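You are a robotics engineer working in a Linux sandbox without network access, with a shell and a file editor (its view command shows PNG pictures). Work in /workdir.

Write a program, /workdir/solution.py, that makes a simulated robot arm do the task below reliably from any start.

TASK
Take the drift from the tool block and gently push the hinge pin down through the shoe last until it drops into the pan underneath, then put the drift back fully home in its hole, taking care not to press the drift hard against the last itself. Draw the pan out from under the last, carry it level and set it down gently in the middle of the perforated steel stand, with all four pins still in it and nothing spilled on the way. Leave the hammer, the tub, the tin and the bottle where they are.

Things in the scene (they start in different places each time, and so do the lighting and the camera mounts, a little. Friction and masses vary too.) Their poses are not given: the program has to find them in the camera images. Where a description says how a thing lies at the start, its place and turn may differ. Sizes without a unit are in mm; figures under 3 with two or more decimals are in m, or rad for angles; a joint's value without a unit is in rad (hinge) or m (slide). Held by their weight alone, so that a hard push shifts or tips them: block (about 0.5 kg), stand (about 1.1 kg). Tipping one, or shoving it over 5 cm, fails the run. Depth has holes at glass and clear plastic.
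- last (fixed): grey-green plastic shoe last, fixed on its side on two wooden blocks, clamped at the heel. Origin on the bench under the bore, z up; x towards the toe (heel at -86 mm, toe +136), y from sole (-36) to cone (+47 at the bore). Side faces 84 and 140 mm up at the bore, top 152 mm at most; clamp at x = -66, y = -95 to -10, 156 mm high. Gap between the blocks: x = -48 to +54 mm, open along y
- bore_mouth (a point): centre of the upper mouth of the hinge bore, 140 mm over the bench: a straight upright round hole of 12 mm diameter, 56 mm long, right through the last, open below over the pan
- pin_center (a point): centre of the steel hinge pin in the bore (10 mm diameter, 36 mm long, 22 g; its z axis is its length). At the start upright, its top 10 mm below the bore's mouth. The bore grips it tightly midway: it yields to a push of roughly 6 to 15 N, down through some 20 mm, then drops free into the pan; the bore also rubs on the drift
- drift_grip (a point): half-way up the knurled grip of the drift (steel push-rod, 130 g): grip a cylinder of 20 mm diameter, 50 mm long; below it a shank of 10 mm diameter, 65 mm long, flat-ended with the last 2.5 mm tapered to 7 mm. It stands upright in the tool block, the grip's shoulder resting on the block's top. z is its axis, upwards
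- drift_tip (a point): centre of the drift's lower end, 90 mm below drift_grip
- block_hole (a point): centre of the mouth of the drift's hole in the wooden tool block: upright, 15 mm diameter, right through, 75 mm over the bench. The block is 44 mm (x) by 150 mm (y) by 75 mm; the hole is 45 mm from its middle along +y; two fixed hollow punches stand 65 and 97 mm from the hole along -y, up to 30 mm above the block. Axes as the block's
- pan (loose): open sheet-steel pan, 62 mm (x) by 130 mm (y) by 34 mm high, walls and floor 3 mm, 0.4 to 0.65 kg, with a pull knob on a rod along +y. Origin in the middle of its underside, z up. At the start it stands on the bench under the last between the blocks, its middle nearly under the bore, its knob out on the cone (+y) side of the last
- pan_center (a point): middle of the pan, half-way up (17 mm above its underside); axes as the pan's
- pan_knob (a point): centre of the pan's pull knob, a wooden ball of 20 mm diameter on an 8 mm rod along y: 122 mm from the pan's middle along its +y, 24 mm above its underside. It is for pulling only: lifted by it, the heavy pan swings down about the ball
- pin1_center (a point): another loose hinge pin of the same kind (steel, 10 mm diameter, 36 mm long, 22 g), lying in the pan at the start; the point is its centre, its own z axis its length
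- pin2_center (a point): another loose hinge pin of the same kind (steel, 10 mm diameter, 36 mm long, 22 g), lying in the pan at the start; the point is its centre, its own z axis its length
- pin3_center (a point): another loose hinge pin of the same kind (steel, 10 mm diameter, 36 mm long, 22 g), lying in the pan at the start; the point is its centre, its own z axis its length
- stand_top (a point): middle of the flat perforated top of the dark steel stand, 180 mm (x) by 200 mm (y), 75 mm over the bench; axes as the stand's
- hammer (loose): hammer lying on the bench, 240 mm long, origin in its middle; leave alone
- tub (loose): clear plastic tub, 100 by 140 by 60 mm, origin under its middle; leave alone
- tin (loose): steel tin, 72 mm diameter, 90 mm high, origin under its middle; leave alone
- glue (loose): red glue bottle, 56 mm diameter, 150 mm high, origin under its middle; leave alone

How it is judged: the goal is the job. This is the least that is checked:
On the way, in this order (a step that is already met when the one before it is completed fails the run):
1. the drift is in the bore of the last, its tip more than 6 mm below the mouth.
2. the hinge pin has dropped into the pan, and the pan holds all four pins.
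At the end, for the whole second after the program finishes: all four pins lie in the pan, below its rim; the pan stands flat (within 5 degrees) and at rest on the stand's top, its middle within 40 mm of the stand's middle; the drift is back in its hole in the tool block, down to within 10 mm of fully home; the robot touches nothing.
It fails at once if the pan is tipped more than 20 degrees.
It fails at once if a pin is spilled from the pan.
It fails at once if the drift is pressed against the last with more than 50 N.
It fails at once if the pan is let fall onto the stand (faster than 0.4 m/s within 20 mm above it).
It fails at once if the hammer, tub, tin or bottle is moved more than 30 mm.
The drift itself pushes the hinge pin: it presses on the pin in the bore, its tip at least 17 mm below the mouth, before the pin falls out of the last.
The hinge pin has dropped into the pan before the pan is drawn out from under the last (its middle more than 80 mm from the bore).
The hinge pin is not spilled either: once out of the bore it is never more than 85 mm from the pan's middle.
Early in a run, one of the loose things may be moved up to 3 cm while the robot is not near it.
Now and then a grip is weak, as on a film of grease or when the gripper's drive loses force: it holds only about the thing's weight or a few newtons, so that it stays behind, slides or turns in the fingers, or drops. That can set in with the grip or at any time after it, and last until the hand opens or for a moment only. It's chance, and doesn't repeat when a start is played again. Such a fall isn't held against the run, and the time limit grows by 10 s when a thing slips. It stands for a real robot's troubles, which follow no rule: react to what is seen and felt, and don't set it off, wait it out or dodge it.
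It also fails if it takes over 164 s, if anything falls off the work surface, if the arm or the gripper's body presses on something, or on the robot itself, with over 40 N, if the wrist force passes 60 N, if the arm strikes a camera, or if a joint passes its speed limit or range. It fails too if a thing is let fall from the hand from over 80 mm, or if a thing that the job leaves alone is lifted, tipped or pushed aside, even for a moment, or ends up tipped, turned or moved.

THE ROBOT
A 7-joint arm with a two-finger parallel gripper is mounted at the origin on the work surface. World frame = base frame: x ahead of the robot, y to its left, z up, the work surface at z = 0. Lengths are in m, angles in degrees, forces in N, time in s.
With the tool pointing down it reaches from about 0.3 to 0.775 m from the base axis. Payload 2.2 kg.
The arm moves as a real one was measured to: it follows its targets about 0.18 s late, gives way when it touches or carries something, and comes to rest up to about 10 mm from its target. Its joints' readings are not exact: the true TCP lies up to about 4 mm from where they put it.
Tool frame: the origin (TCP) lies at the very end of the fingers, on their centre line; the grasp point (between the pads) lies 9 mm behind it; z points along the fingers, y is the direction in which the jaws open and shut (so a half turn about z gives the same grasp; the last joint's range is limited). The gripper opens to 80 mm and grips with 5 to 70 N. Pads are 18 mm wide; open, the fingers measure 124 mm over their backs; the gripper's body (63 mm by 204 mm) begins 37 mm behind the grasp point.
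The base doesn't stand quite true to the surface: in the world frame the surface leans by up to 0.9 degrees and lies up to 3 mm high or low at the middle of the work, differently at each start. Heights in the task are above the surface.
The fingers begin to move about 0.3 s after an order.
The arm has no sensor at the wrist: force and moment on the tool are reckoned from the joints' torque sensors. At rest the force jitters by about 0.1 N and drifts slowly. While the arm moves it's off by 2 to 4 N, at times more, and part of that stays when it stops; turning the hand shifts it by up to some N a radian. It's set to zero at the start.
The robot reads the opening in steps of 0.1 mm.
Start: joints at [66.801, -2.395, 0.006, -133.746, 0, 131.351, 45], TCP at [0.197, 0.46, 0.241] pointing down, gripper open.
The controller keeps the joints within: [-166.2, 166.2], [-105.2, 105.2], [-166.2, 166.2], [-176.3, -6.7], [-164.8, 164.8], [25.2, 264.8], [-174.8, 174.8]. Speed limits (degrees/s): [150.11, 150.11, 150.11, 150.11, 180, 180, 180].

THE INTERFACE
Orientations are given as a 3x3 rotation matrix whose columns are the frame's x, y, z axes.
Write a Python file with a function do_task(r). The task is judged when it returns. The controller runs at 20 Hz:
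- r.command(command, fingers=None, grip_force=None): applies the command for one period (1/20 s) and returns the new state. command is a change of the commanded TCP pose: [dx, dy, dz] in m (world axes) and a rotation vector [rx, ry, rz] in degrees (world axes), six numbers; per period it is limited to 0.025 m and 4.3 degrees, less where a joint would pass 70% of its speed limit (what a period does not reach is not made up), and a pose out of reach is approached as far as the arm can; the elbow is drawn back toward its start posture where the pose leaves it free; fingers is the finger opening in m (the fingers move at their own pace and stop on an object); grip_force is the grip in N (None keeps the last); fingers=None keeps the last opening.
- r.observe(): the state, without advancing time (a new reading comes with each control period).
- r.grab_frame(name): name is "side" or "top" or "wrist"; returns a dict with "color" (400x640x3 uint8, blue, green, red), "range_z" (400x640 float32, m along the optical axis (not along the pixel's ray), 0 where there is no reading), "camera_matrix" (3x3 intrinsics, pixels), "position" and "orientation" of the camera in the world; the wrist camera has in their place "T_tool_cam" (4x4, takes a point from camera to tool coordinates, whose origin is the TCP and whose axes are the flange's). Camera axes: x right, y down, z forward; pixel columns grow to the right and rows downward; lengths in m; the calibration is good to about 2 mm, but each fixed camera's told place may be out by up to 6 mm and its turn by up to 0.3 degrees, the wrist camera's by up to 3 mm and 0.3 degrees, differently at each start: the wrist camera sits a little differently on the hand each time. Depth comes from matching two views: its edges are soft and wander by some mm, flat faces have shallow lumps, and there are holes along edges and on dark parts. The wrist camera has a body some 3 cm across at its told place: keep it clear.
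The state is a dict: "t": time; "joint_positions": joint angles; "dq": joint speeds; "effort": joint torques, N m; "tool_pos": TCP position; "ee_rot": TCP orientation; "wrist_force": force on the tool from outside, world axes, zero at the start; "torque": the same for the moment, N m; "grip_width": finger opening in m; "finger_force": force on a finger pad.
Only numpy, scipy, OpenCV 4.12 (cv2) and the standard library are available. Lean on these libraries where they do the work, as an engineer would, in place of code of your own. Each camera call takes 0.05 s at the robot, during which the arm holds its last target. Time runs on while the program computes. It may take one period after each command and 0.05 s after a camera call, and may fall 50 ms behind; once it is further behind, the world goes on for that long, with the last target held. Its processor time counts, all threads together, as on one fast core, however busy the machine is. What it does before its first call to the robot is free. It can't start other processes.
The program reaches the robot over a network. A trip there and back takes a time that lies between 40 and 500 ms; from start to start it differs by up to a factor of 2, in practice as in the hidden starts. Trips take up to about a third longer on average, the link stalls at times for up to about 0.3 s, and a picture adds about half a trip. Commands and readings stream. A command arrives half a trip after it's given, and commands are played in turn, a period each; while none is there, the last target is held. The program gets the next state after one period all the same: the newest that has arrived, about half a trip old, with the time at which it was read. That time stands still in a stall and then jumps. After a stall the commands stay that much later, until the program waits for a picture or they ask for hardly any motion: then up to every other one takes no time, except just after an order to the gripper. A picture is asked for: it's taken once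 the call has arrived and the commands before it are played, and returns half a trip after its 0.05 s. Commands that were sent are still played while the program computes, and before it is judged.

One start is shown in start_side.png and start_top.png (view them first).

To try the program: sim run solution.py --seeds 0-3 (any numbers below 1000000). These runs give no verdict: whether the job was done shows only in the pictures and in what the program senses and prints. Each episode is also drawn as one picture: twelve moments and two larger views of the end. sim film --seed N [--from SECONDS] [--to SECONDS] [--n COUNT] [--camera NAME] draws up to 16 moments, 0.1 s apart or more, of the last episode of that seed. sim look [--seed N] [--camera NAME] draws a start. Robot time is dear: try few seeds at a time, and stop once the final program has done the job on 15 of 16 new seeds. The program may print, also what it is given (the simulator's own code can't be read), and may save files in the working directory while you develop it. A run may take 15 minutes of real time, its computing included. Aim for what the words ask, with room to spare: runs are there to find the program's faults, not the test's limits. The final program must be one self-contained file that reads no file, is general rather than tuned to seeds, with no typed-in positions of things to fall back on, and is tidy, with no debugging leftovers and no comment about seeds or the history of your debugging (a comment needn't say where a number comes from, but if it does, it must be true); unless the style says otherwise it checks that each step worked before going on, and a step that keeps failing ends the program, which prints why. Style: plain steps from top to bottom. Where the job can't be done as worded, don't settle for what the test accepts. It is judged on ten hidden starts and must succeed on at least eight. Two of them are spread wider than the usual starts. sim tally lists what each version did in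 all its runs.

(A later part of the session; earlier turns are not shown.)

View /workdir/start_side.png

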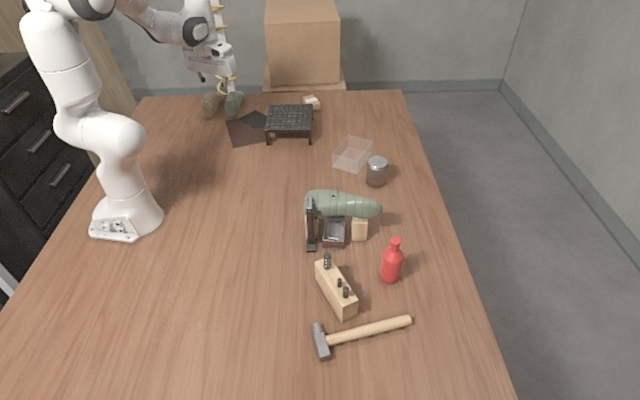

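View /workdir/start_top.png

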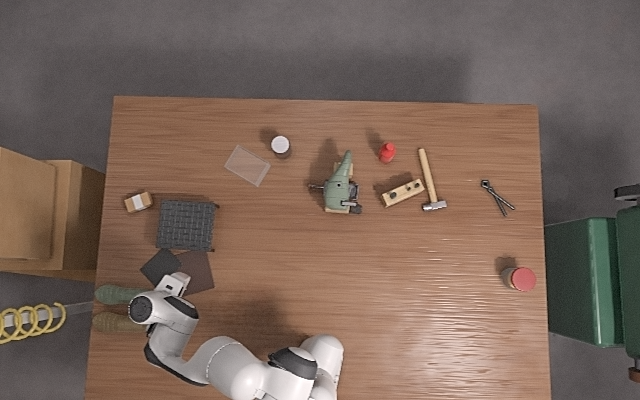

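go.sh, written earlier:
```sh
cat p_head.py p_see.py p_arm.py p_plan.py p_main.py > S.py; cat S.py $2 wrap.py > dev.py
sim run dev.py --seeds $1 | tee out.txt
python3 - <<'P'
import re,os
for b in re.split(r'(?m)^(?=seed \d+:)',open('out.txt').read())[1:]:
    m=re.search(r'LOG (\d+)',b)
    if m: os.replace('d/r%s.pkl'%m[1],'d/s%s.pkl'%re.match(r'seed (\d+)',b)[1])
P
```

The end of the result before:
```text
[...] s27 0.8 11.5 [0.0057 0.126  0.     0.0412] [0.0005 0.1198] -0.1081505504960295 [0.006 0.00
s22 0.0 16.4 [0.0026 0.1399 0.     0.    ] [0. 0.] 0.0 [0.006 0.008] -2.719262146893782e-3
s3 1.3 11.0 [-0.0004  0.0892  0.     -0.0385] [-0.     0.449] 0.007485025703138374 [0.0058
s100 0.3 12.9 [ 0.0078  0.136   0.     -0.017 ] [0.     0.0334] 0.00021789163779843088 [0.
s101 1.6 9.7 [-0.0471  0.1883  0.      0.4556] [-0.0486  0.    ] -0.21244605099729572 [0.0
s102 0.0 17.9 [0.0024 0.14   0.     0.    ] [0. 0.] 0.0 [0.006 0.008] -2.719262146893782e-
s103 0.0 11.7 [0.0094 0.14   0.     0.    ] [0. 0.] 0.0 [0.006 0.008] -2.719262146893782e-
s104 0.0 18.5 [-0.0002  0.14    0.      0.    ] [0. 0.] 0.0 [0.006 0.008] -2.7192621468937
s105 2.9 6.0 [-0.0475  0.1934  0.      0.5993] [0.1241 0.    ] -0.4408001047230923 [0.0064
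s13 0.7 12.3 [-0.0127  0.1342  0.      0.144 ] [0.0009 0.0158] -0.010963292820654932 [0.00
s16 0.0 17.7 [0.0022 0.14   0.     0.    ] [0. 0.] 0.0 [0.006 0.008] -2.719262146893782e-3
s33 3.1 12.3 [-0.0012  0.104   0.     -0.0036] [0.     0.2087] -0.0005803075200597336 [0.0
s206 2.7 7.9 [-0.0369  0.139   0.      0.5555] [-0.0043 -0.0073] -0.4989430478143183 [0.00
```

```bash
cd /workdir && bash go.sh 206 | tail -22; sim tally | tail -2; ls d/top | head -5; ls d/top | wc -l; head -8 d/top.txt; ls *.py; time sim look --seed 300 --camera top
```

```text
    [33.9]    . push_pin 48.0
    [33.9] The hinge pin is pushed out.
    [35.7]    . measure 1.3 [-2.5 -0.2 79.4] 1.7
    [36.5]    . choose_yaw 0
    [40.4]    . measure 0.9 [-2.6 -0.3 80.3] 1.7
    [40.4]    . find_mouth [0.4 0.5 1.2]
    [45.3]    . settle [-0.1 -0.2 -0.8]
    [47.7]    . measure 0.1 [-2.8 -0.3 80.4] 1.9
    [53.8] The drift is back home.
    [62.4]    . __init__ [ 0.0056 -0.0064  0.      0.0699] 6.1 out [-0.0476  0.1587  0.      0.142 ] [-0.0065  0.0347] -0.5 low [-0.057   0.1575  0.0181  0.1415] high [-0.057   0.1575  0.1     0.1415] [0.0169 0.0102] -0.17
    [71.1]    . settle [ 0.7  0.6 -1.1]
    [78.8]    . settle [-0.9  3.5 -2.5]
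    [84.9]    . __init__ [-0.0472  0.1593  0.      0.1281] 9.3 out [-0.0472  0.1593  0.      0.1281] [0. 0.] -0.0 low [-0.0576  0.1574  0.0167  0.1246] high [-0.0576  0.1574  0.1     0.1246] [0.018  0.0106] -0.17
    [84.9]    . plan_carry [-0.2317  0.4132  0.1     0.    ]
    [89.0]    . settle [-0.1 -1.5 -0.9]
    [93.3]    . settle [ 0.5 -0.2  0.6]
    [107.6] The pan is on the stand, 5 mm from its middle.
    [107.6] All pins lie below the rim; they cover as much of the floor as 4.1 pins.
    [107.6] Done.
    LOG 3757303507725
seed 206 drawn, picture: /workdir/pics/film_70_206.png
1 run
version 16, solution.py as it stands: 8 runs, on seeds 200-207; peak wrist force 10 N, highest fall 54 mm, largest shift of a thing to be left alone 0 mm
version 17, dev.py: 1 runs, on seeds 206; peak wrist force 8 N, highest fall 44 mm, largest shift of a thing to be left alone 0 mm
1799217955852112408.pkl
1799217956045591334.pkl
1799217956054330247.pkl
1799217956136029623.pkl
1799217971343858366.pkl
30
10 1799217955852112408
11 1799217956045591334
12 1799217956054330247
13 1799217956136029623
14 1799217971372366602
15 1799217971343858366
16 1799217972532830331
17 1799217972364782794
S.py
chk.py
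dev.py
e1.py
e2.py
e3.py
e5.py
h_a.py
h_b.py
h_drop.py
id.py
id2.py
k.py
p_arm.py
p_head.py
p_main.py
p_plan.py
p_see.py
show.py
solution.py
t1.py
t10.py
t2.py
t3.py
t4.py
t5.py
t6.py
t7.py
t8.py
t9.py
u.py
wrap.py
picture: /workdir/pics/look_9.png

real	0m3.276s
user	0m0.033s
sys	0m0.025s
```

```bash
cd /workdir && mkdir -p lk && for s in $(seq 300 347); do p=$(sim look --seed $s --camera top | sed 's/picture: //'); cp $p lk/$s.png; done; python3 - <<'E'
import cv2,numpy as np
T=[]
for s in range(300,348):
    im=cv2.imread(f'lk/{s}.png'); h,w=im.shape[:2]
    c=cv2.resize(im[int(.22*h):int(.68*h),int(.2*w):int(.72*w)],(250,170)); cv2.putText(c,str(s),(2,14),0,.5,(0,255,255),1); T.append(c)
print(im.shape)
cv2.imwrite('a.png',np.vstack([np.hstack(T[i:i+6]) for i in range(0,48,6)]))
E
```

View /workdir/a.png

```text
(400, 640, 3)
```

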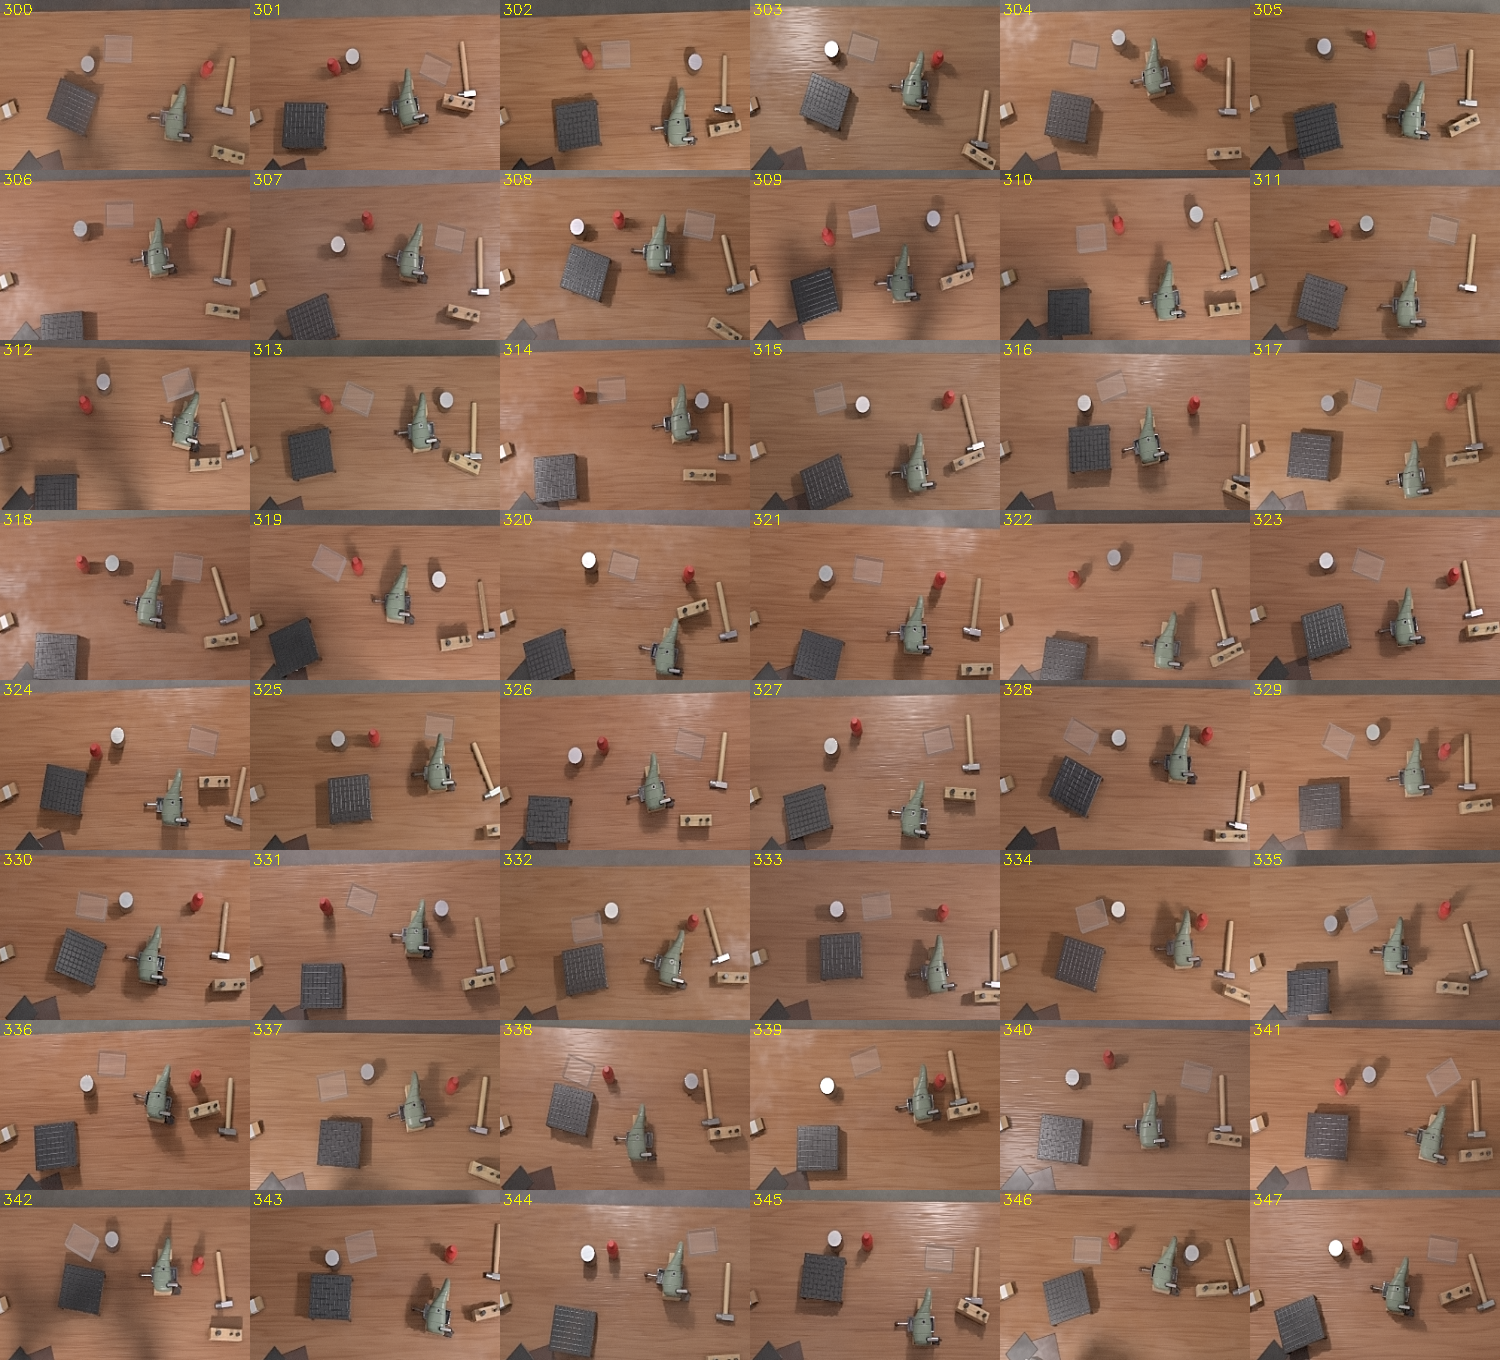

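```bash
cd /workdir && cat p_head.py p_see.py p_arm.py p_plan.py p_main.py > solution.py && python3 -m py_compile solution.py && awk 'length>120' solution.py; sim run solution.py --seeds 208-211 2>&1 | grep -v "pushed out\|back home"
```

```text
seed 208: ran (92.18 s, 5.17 s of it while the program computed)
  peaks (forces smoothed over 0.04 s; joint_speed as a share of its limit): {'wrist_N': 7.21, 'joint_speed': 0.32}
  printed:
    The pan is on the stand, 5 mm from its middle.
    All pins lie below the rim; they cover as much of the floor as 4.1 pins.
    Done.
seed 209: ran (102.17 s, 5.03 s of it while the program computed)
  peaks (forces smoothed over 0.04 s; joint_speed as a share of its limit): {'wrist_N': 6.54, 'joint_speed': 0.5}
  printed:
    The pan is on the stand, 4 mm from its middle.
    All pins lie below the rim; they cover as much of the floor as 4.2 pins.
    Done.
seed 210: ran (112.88 s, 4.8 s of it while the program computed)
  peaks (forces smoothed over 0.04 s; joint_speed as a share of its limit): {'wrist_N': 6.76, 'joint_speed': 0.36}
  printed:
    Setback: the drift slipped out of the fingers.
    The pan is on the stand, 4 mm from its middle.
    All pins lie below the rim; they cover as much of the floor as 4.2 pins.
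    Done.
seed 211: ran (110.76 s, 4.84 s of it while the program computed)
  peaks (forces smoothed over 0.04 s; joint_speed as a share of its limit): {'wrist_N': 7.43, 'joint_speed': 0.4}
  printed:
    The pan is on the stand, 4 mm from its middle.
    All pins lie below the rim; they cover as much of the floor as 4.3 pins.
    Done.
seed 208 drawn, picture: /workdir/pics/film_74_208.png
seed 209 drawn, picture: /workdir/pics/film_74_209.png
seed 210 drawn, picture: /workdir/pics/film_74_210.png
seed 211 drawn, picture: /workdir/pics/film_74_211.png
4 run
```

View /workdir/pics/film_74_210.png

```bash
cd /workdir && sim run solution.py --seeds 212-215 2>&1 | grep -v "pushed out\|back home"; sim tally | tail -1
```

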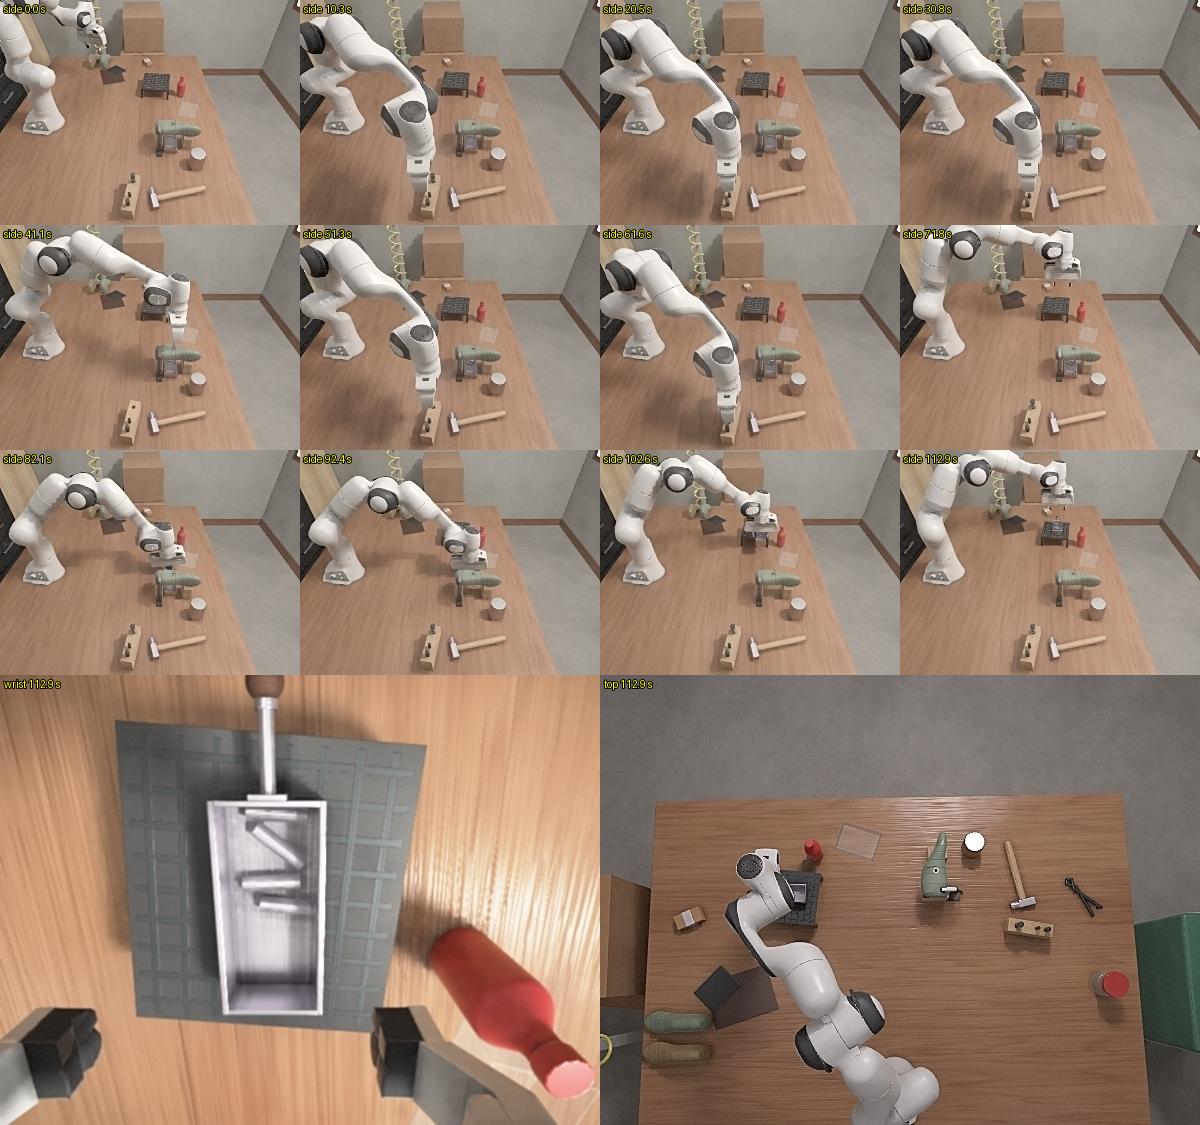

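```text
seed 212: ran (111.49 s, 3.85 s of it while the program computed)
  peaks (forces smoothed over 0.04 s; joint_speed as a share of its limit): {'wrist_N': 7.58, 'joint_speed': 0.3}
  printed:
    The pan is on the stand, 1 mm from its middle.
    All pins lie below the rim; they cover as much of the floor as 4.2 pins.
    Done.
seed 213: ran (108.49 s, 8.76 s of it while the program computed)
  peaks (forces smoothed over 0.04 s; joint_speed as a share of its limit): {'wrist_N': 7.5, 'joint_speed': 0.3}
  printed:
    The pan is on the stand, 4 mm from its middle.
    All pins lie below the rim; they cover as much of the floor as 4.2 pins.
    Done.
seed 214: ran (108.67 s, 4.56 s of it while the program computed)
  peaks (forces smoothed over 0.04 s; joint_speed as a share of its limit): {'wrist_N': 6.99, 'joint_speed': 0.38}
  printed:
    The pan is on the stand, 5 mm from its middle.
    All pins lie below the rim; they cover as much of the floor as 3.8 pins.
    Done.
seed 215: ran (102.08 s, 3.73 s of it while the program computed)
  peaks (forces smoothed over 0.04 s; joint_speed as a share of its limit): {'wrist_N': 6.77, 'joint_speed': 0.41}
  printed:
    The pan is on the stand, 4 mm from its middle.
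    All pins lie below the rim; they cover as much of the floor as 4.0 pins.
    Done.
seed 212 drawn, picture: /workdir/pics/film_78_212.png
seed 213 drawn, picture: /workdir/pics/film_78_213.png
seed 214 drawn, picture: /workdir/pics/film_78_214.png
seed 215 drawn, picture: /workdir/pics/film_78_215.png
4 run
version 18, solution.py as it stands: 8 runs, on seeds 208-215; peak wrist force 8 N, highest fall 53 mm, largest shift of a thing to be left alone 0 mm
```

```bash
cd /workdir && sim run solution.py --seeds 216-219 2>&1 | grep -v "pushed out\|back home"; sim tally | tail -1
```

```text
seed 216: ran (108.02 s, 3.92 s of it while the program computed)
  peaks (forces smoothed over 0.04 s; joint_speed as a share of its limit): {'wrist_N': 7.72, 'joint_speed': 0.32}
  printed:
    The pan is on the stand, 6 mm from its middle.
    All pins lie below the rim; they cover as much of the floor as 4.2 pins.
    Done.
seed 217: ran (97.36 s, 4.23 s of it while the program computed)
  peaks (forces smoothed over 0.04 s; joint_speed as a share of its limit): {'wrist_N': 7.18, 'joint_speed': 0.33}
  printed:
    The pan is on the stand, 5 mm from its middle.
    All pins lie below the rim; they cover as much of the floor as 4.4 pins.
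    Done.
seed 218: ran (97.16 s, 3.97 s of it while the program computed)
  peaks (forces smoothed over 0.04 s; joint_speed as a share of its limit): {'wrist_N': 6.74, 'joint_speed': 0.29}
  printed:
    The pan is on the stand, 6 mm from its middle.
    All pins lie below the rim; they cover as much of the floor as 4.4 pins.
    Done.
seed 219: ran (115.62 s, 5.85 s of it while the program computed)
  peaks (forces smoothed over 0.04 s; joint_speed as a share of its limit): {'wrist_N': 7.04, 'joint_speed': 0.33}
  printed:
    The grip on the drift is weak (8 N); gripping again.
    The pan is on the stand, 2 mm from its middle.
    All pins lie below the rim; they cover as much of the floor as 3.7 pins.
    Done.
seed 216 drawn, picture: /workdir/pics/film_82_216.png
seed 217 drawn, picture: /workdir/pics/film_82_217.png
seed 218 drawn, picture: /workdir/pics/film_82_218.png
seed 219 drawn, picture: /workdir/pics/film_82_219.png
4 run
version 18, solution.py as it stands: 12 runs, on seeds 208-219; peak wrist force 8 N, highest fall 54 mm, largest shift of a thing to be left alone 0 mm
```

```bash
cd /workdir && sim run solution.py --seeds 220-223 2>&1 | grep -v "pushed out\|back home"; sim tally | tail -1
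python3 - <<'E'
import cv2,glob,numpy as np
T=[];U=[]
for s in range(208,224):
    im=cv2.imread(sorted(glob.glob(f'pics/film_*_{s}.png'))[-1])
    c=cv2.resize(im[675:1075,100:450],(300,343)); cv2.putText(c,str(s),(2,18),0,.7,(0,255,255),2); T.append(c)
    c=np.hstack([im[50:225,90:260],im[500:675,990:1160]]); cv2.putText(c,str(s),(2,18),0,.6,(0,255,255),2); U.append(cv2.resize(c,None,fx=1.2,fy=1.2))
cv2.imwrite('a.png',np.vstack([np.hstack(T[i:i+4]) for i in range(0,16,4)]))
cv2.imwrite('b.png',np.vstack([np.hstack(U[i:i+4]) for i in range(0,16,4)]))
E
```

View /workdir/a.png

View /workdir/b.png

```text
seed 220: ran (100.87 s, 3.98 s of it while the program computed)
  peaks (forces smoothed over 0.04 s; joint_speed as a share of its limit): {'wrist_N': 7.1, 'joint_speed': 0.39}
  printed:
    The grip on the pan is weak (33 N); gripping again.
    The pan is on the stand, 4 mm from its middle.
    All pins lie below the rim; they cover as much of the floor as 3.9 pins.
    Done.
seed 221: ran (104.43 s, 5.56 s of it while the program computed)
  peaks (forces smoothed over 0.04 s; joint_speed as a share of its limit): {'wrist_N': 7.24, 'joint_speed': 0.31}
  printed:
    The pan is on the stand, 3 mm from its middle.
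    All pins lie below the rim; they cover as much of the floor as 3.8 pins.
    Done.
seed 222: ran (103.6 s, 3.6 s of it while the program computed)
  peaks (forces smoothed over 0.04 s; joint_speed as a share of its limit): {'wrist_N': 7.7, 'joint_speed': 0.32}
  printed:
    The pan is on the stand, 7 mm from its middle.
    All pins lie below the rim; they cover as much of the floor as 4.1 pins.
    Done.
seed 223: ran (113.8 s, 3.62 s of it while the program computed)
  peaks (forces smoothed over 0.04 s; joint_speed as a share of its limit): {'wrist_N': 7.48, 'joint_speed': 0.32}
  printed:
    The pan is on the stand, 4 mm from its middle.
    All pins lie below the rim; they cover as much of the floor as 4.0 pins.
    Done.
seed 220 drawn, picture: /workdir/pics/film_86_220.png
seed 221 drawn, picture: /workdir/pics/film_86_221.png
seed 222 drawn, picture: /workdir/pics/film_86_222.png
seed 223 drawn, picture: /workdir/pics/film_86_223.png
4 run
version 18, solution.py as it stands: 16 runs, on seeds 208-223; peak wrist force 8 N, highest fall 56 mm, largest shift of a thing to be left alone 0 mm
```

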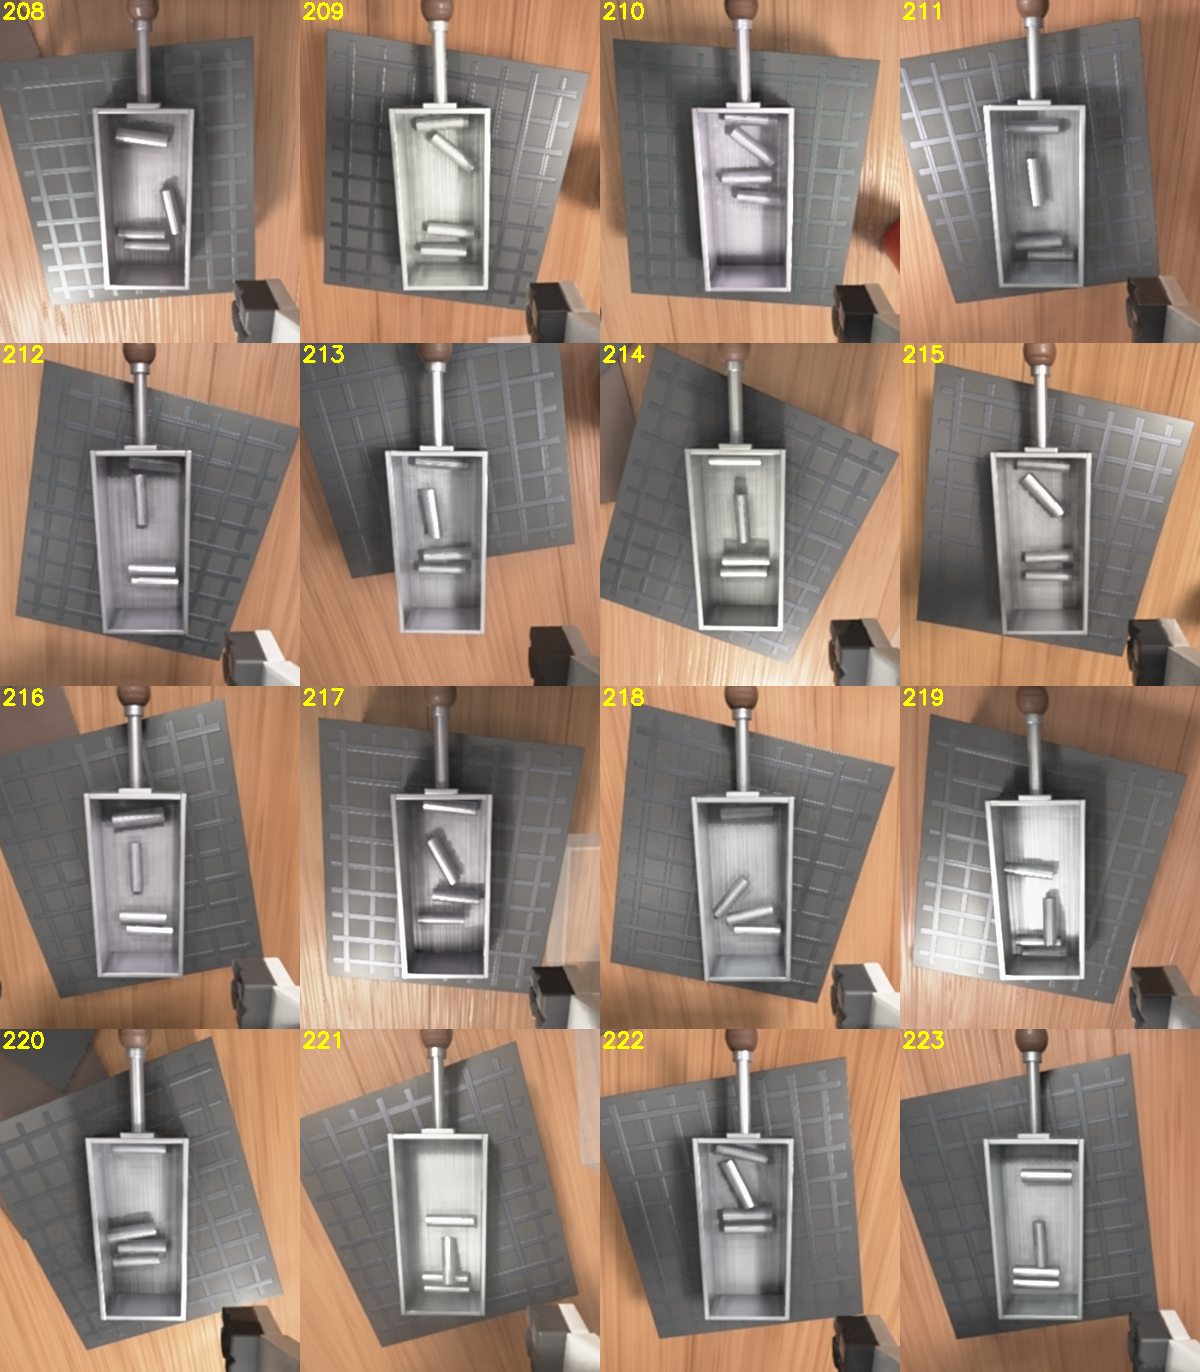

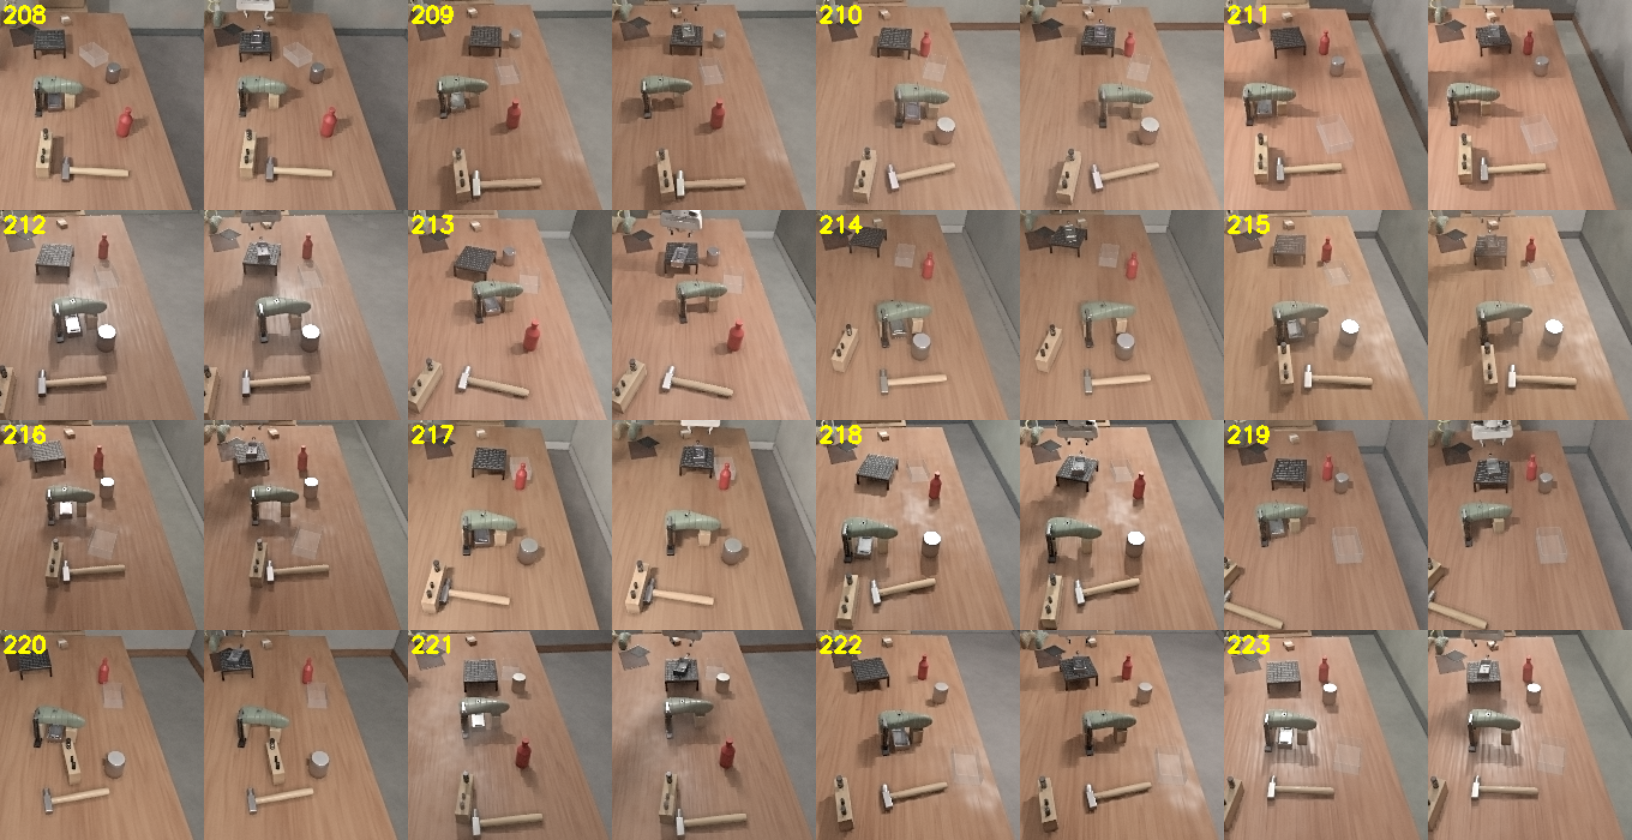

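```bash
cd /workdir && sim film --seed 213 --from 0 --to 108 --n 16 --camera top
```

View /workdir/pics/film_78_213.png

```text
picture: /workdir/pics/part_1_213.png
```

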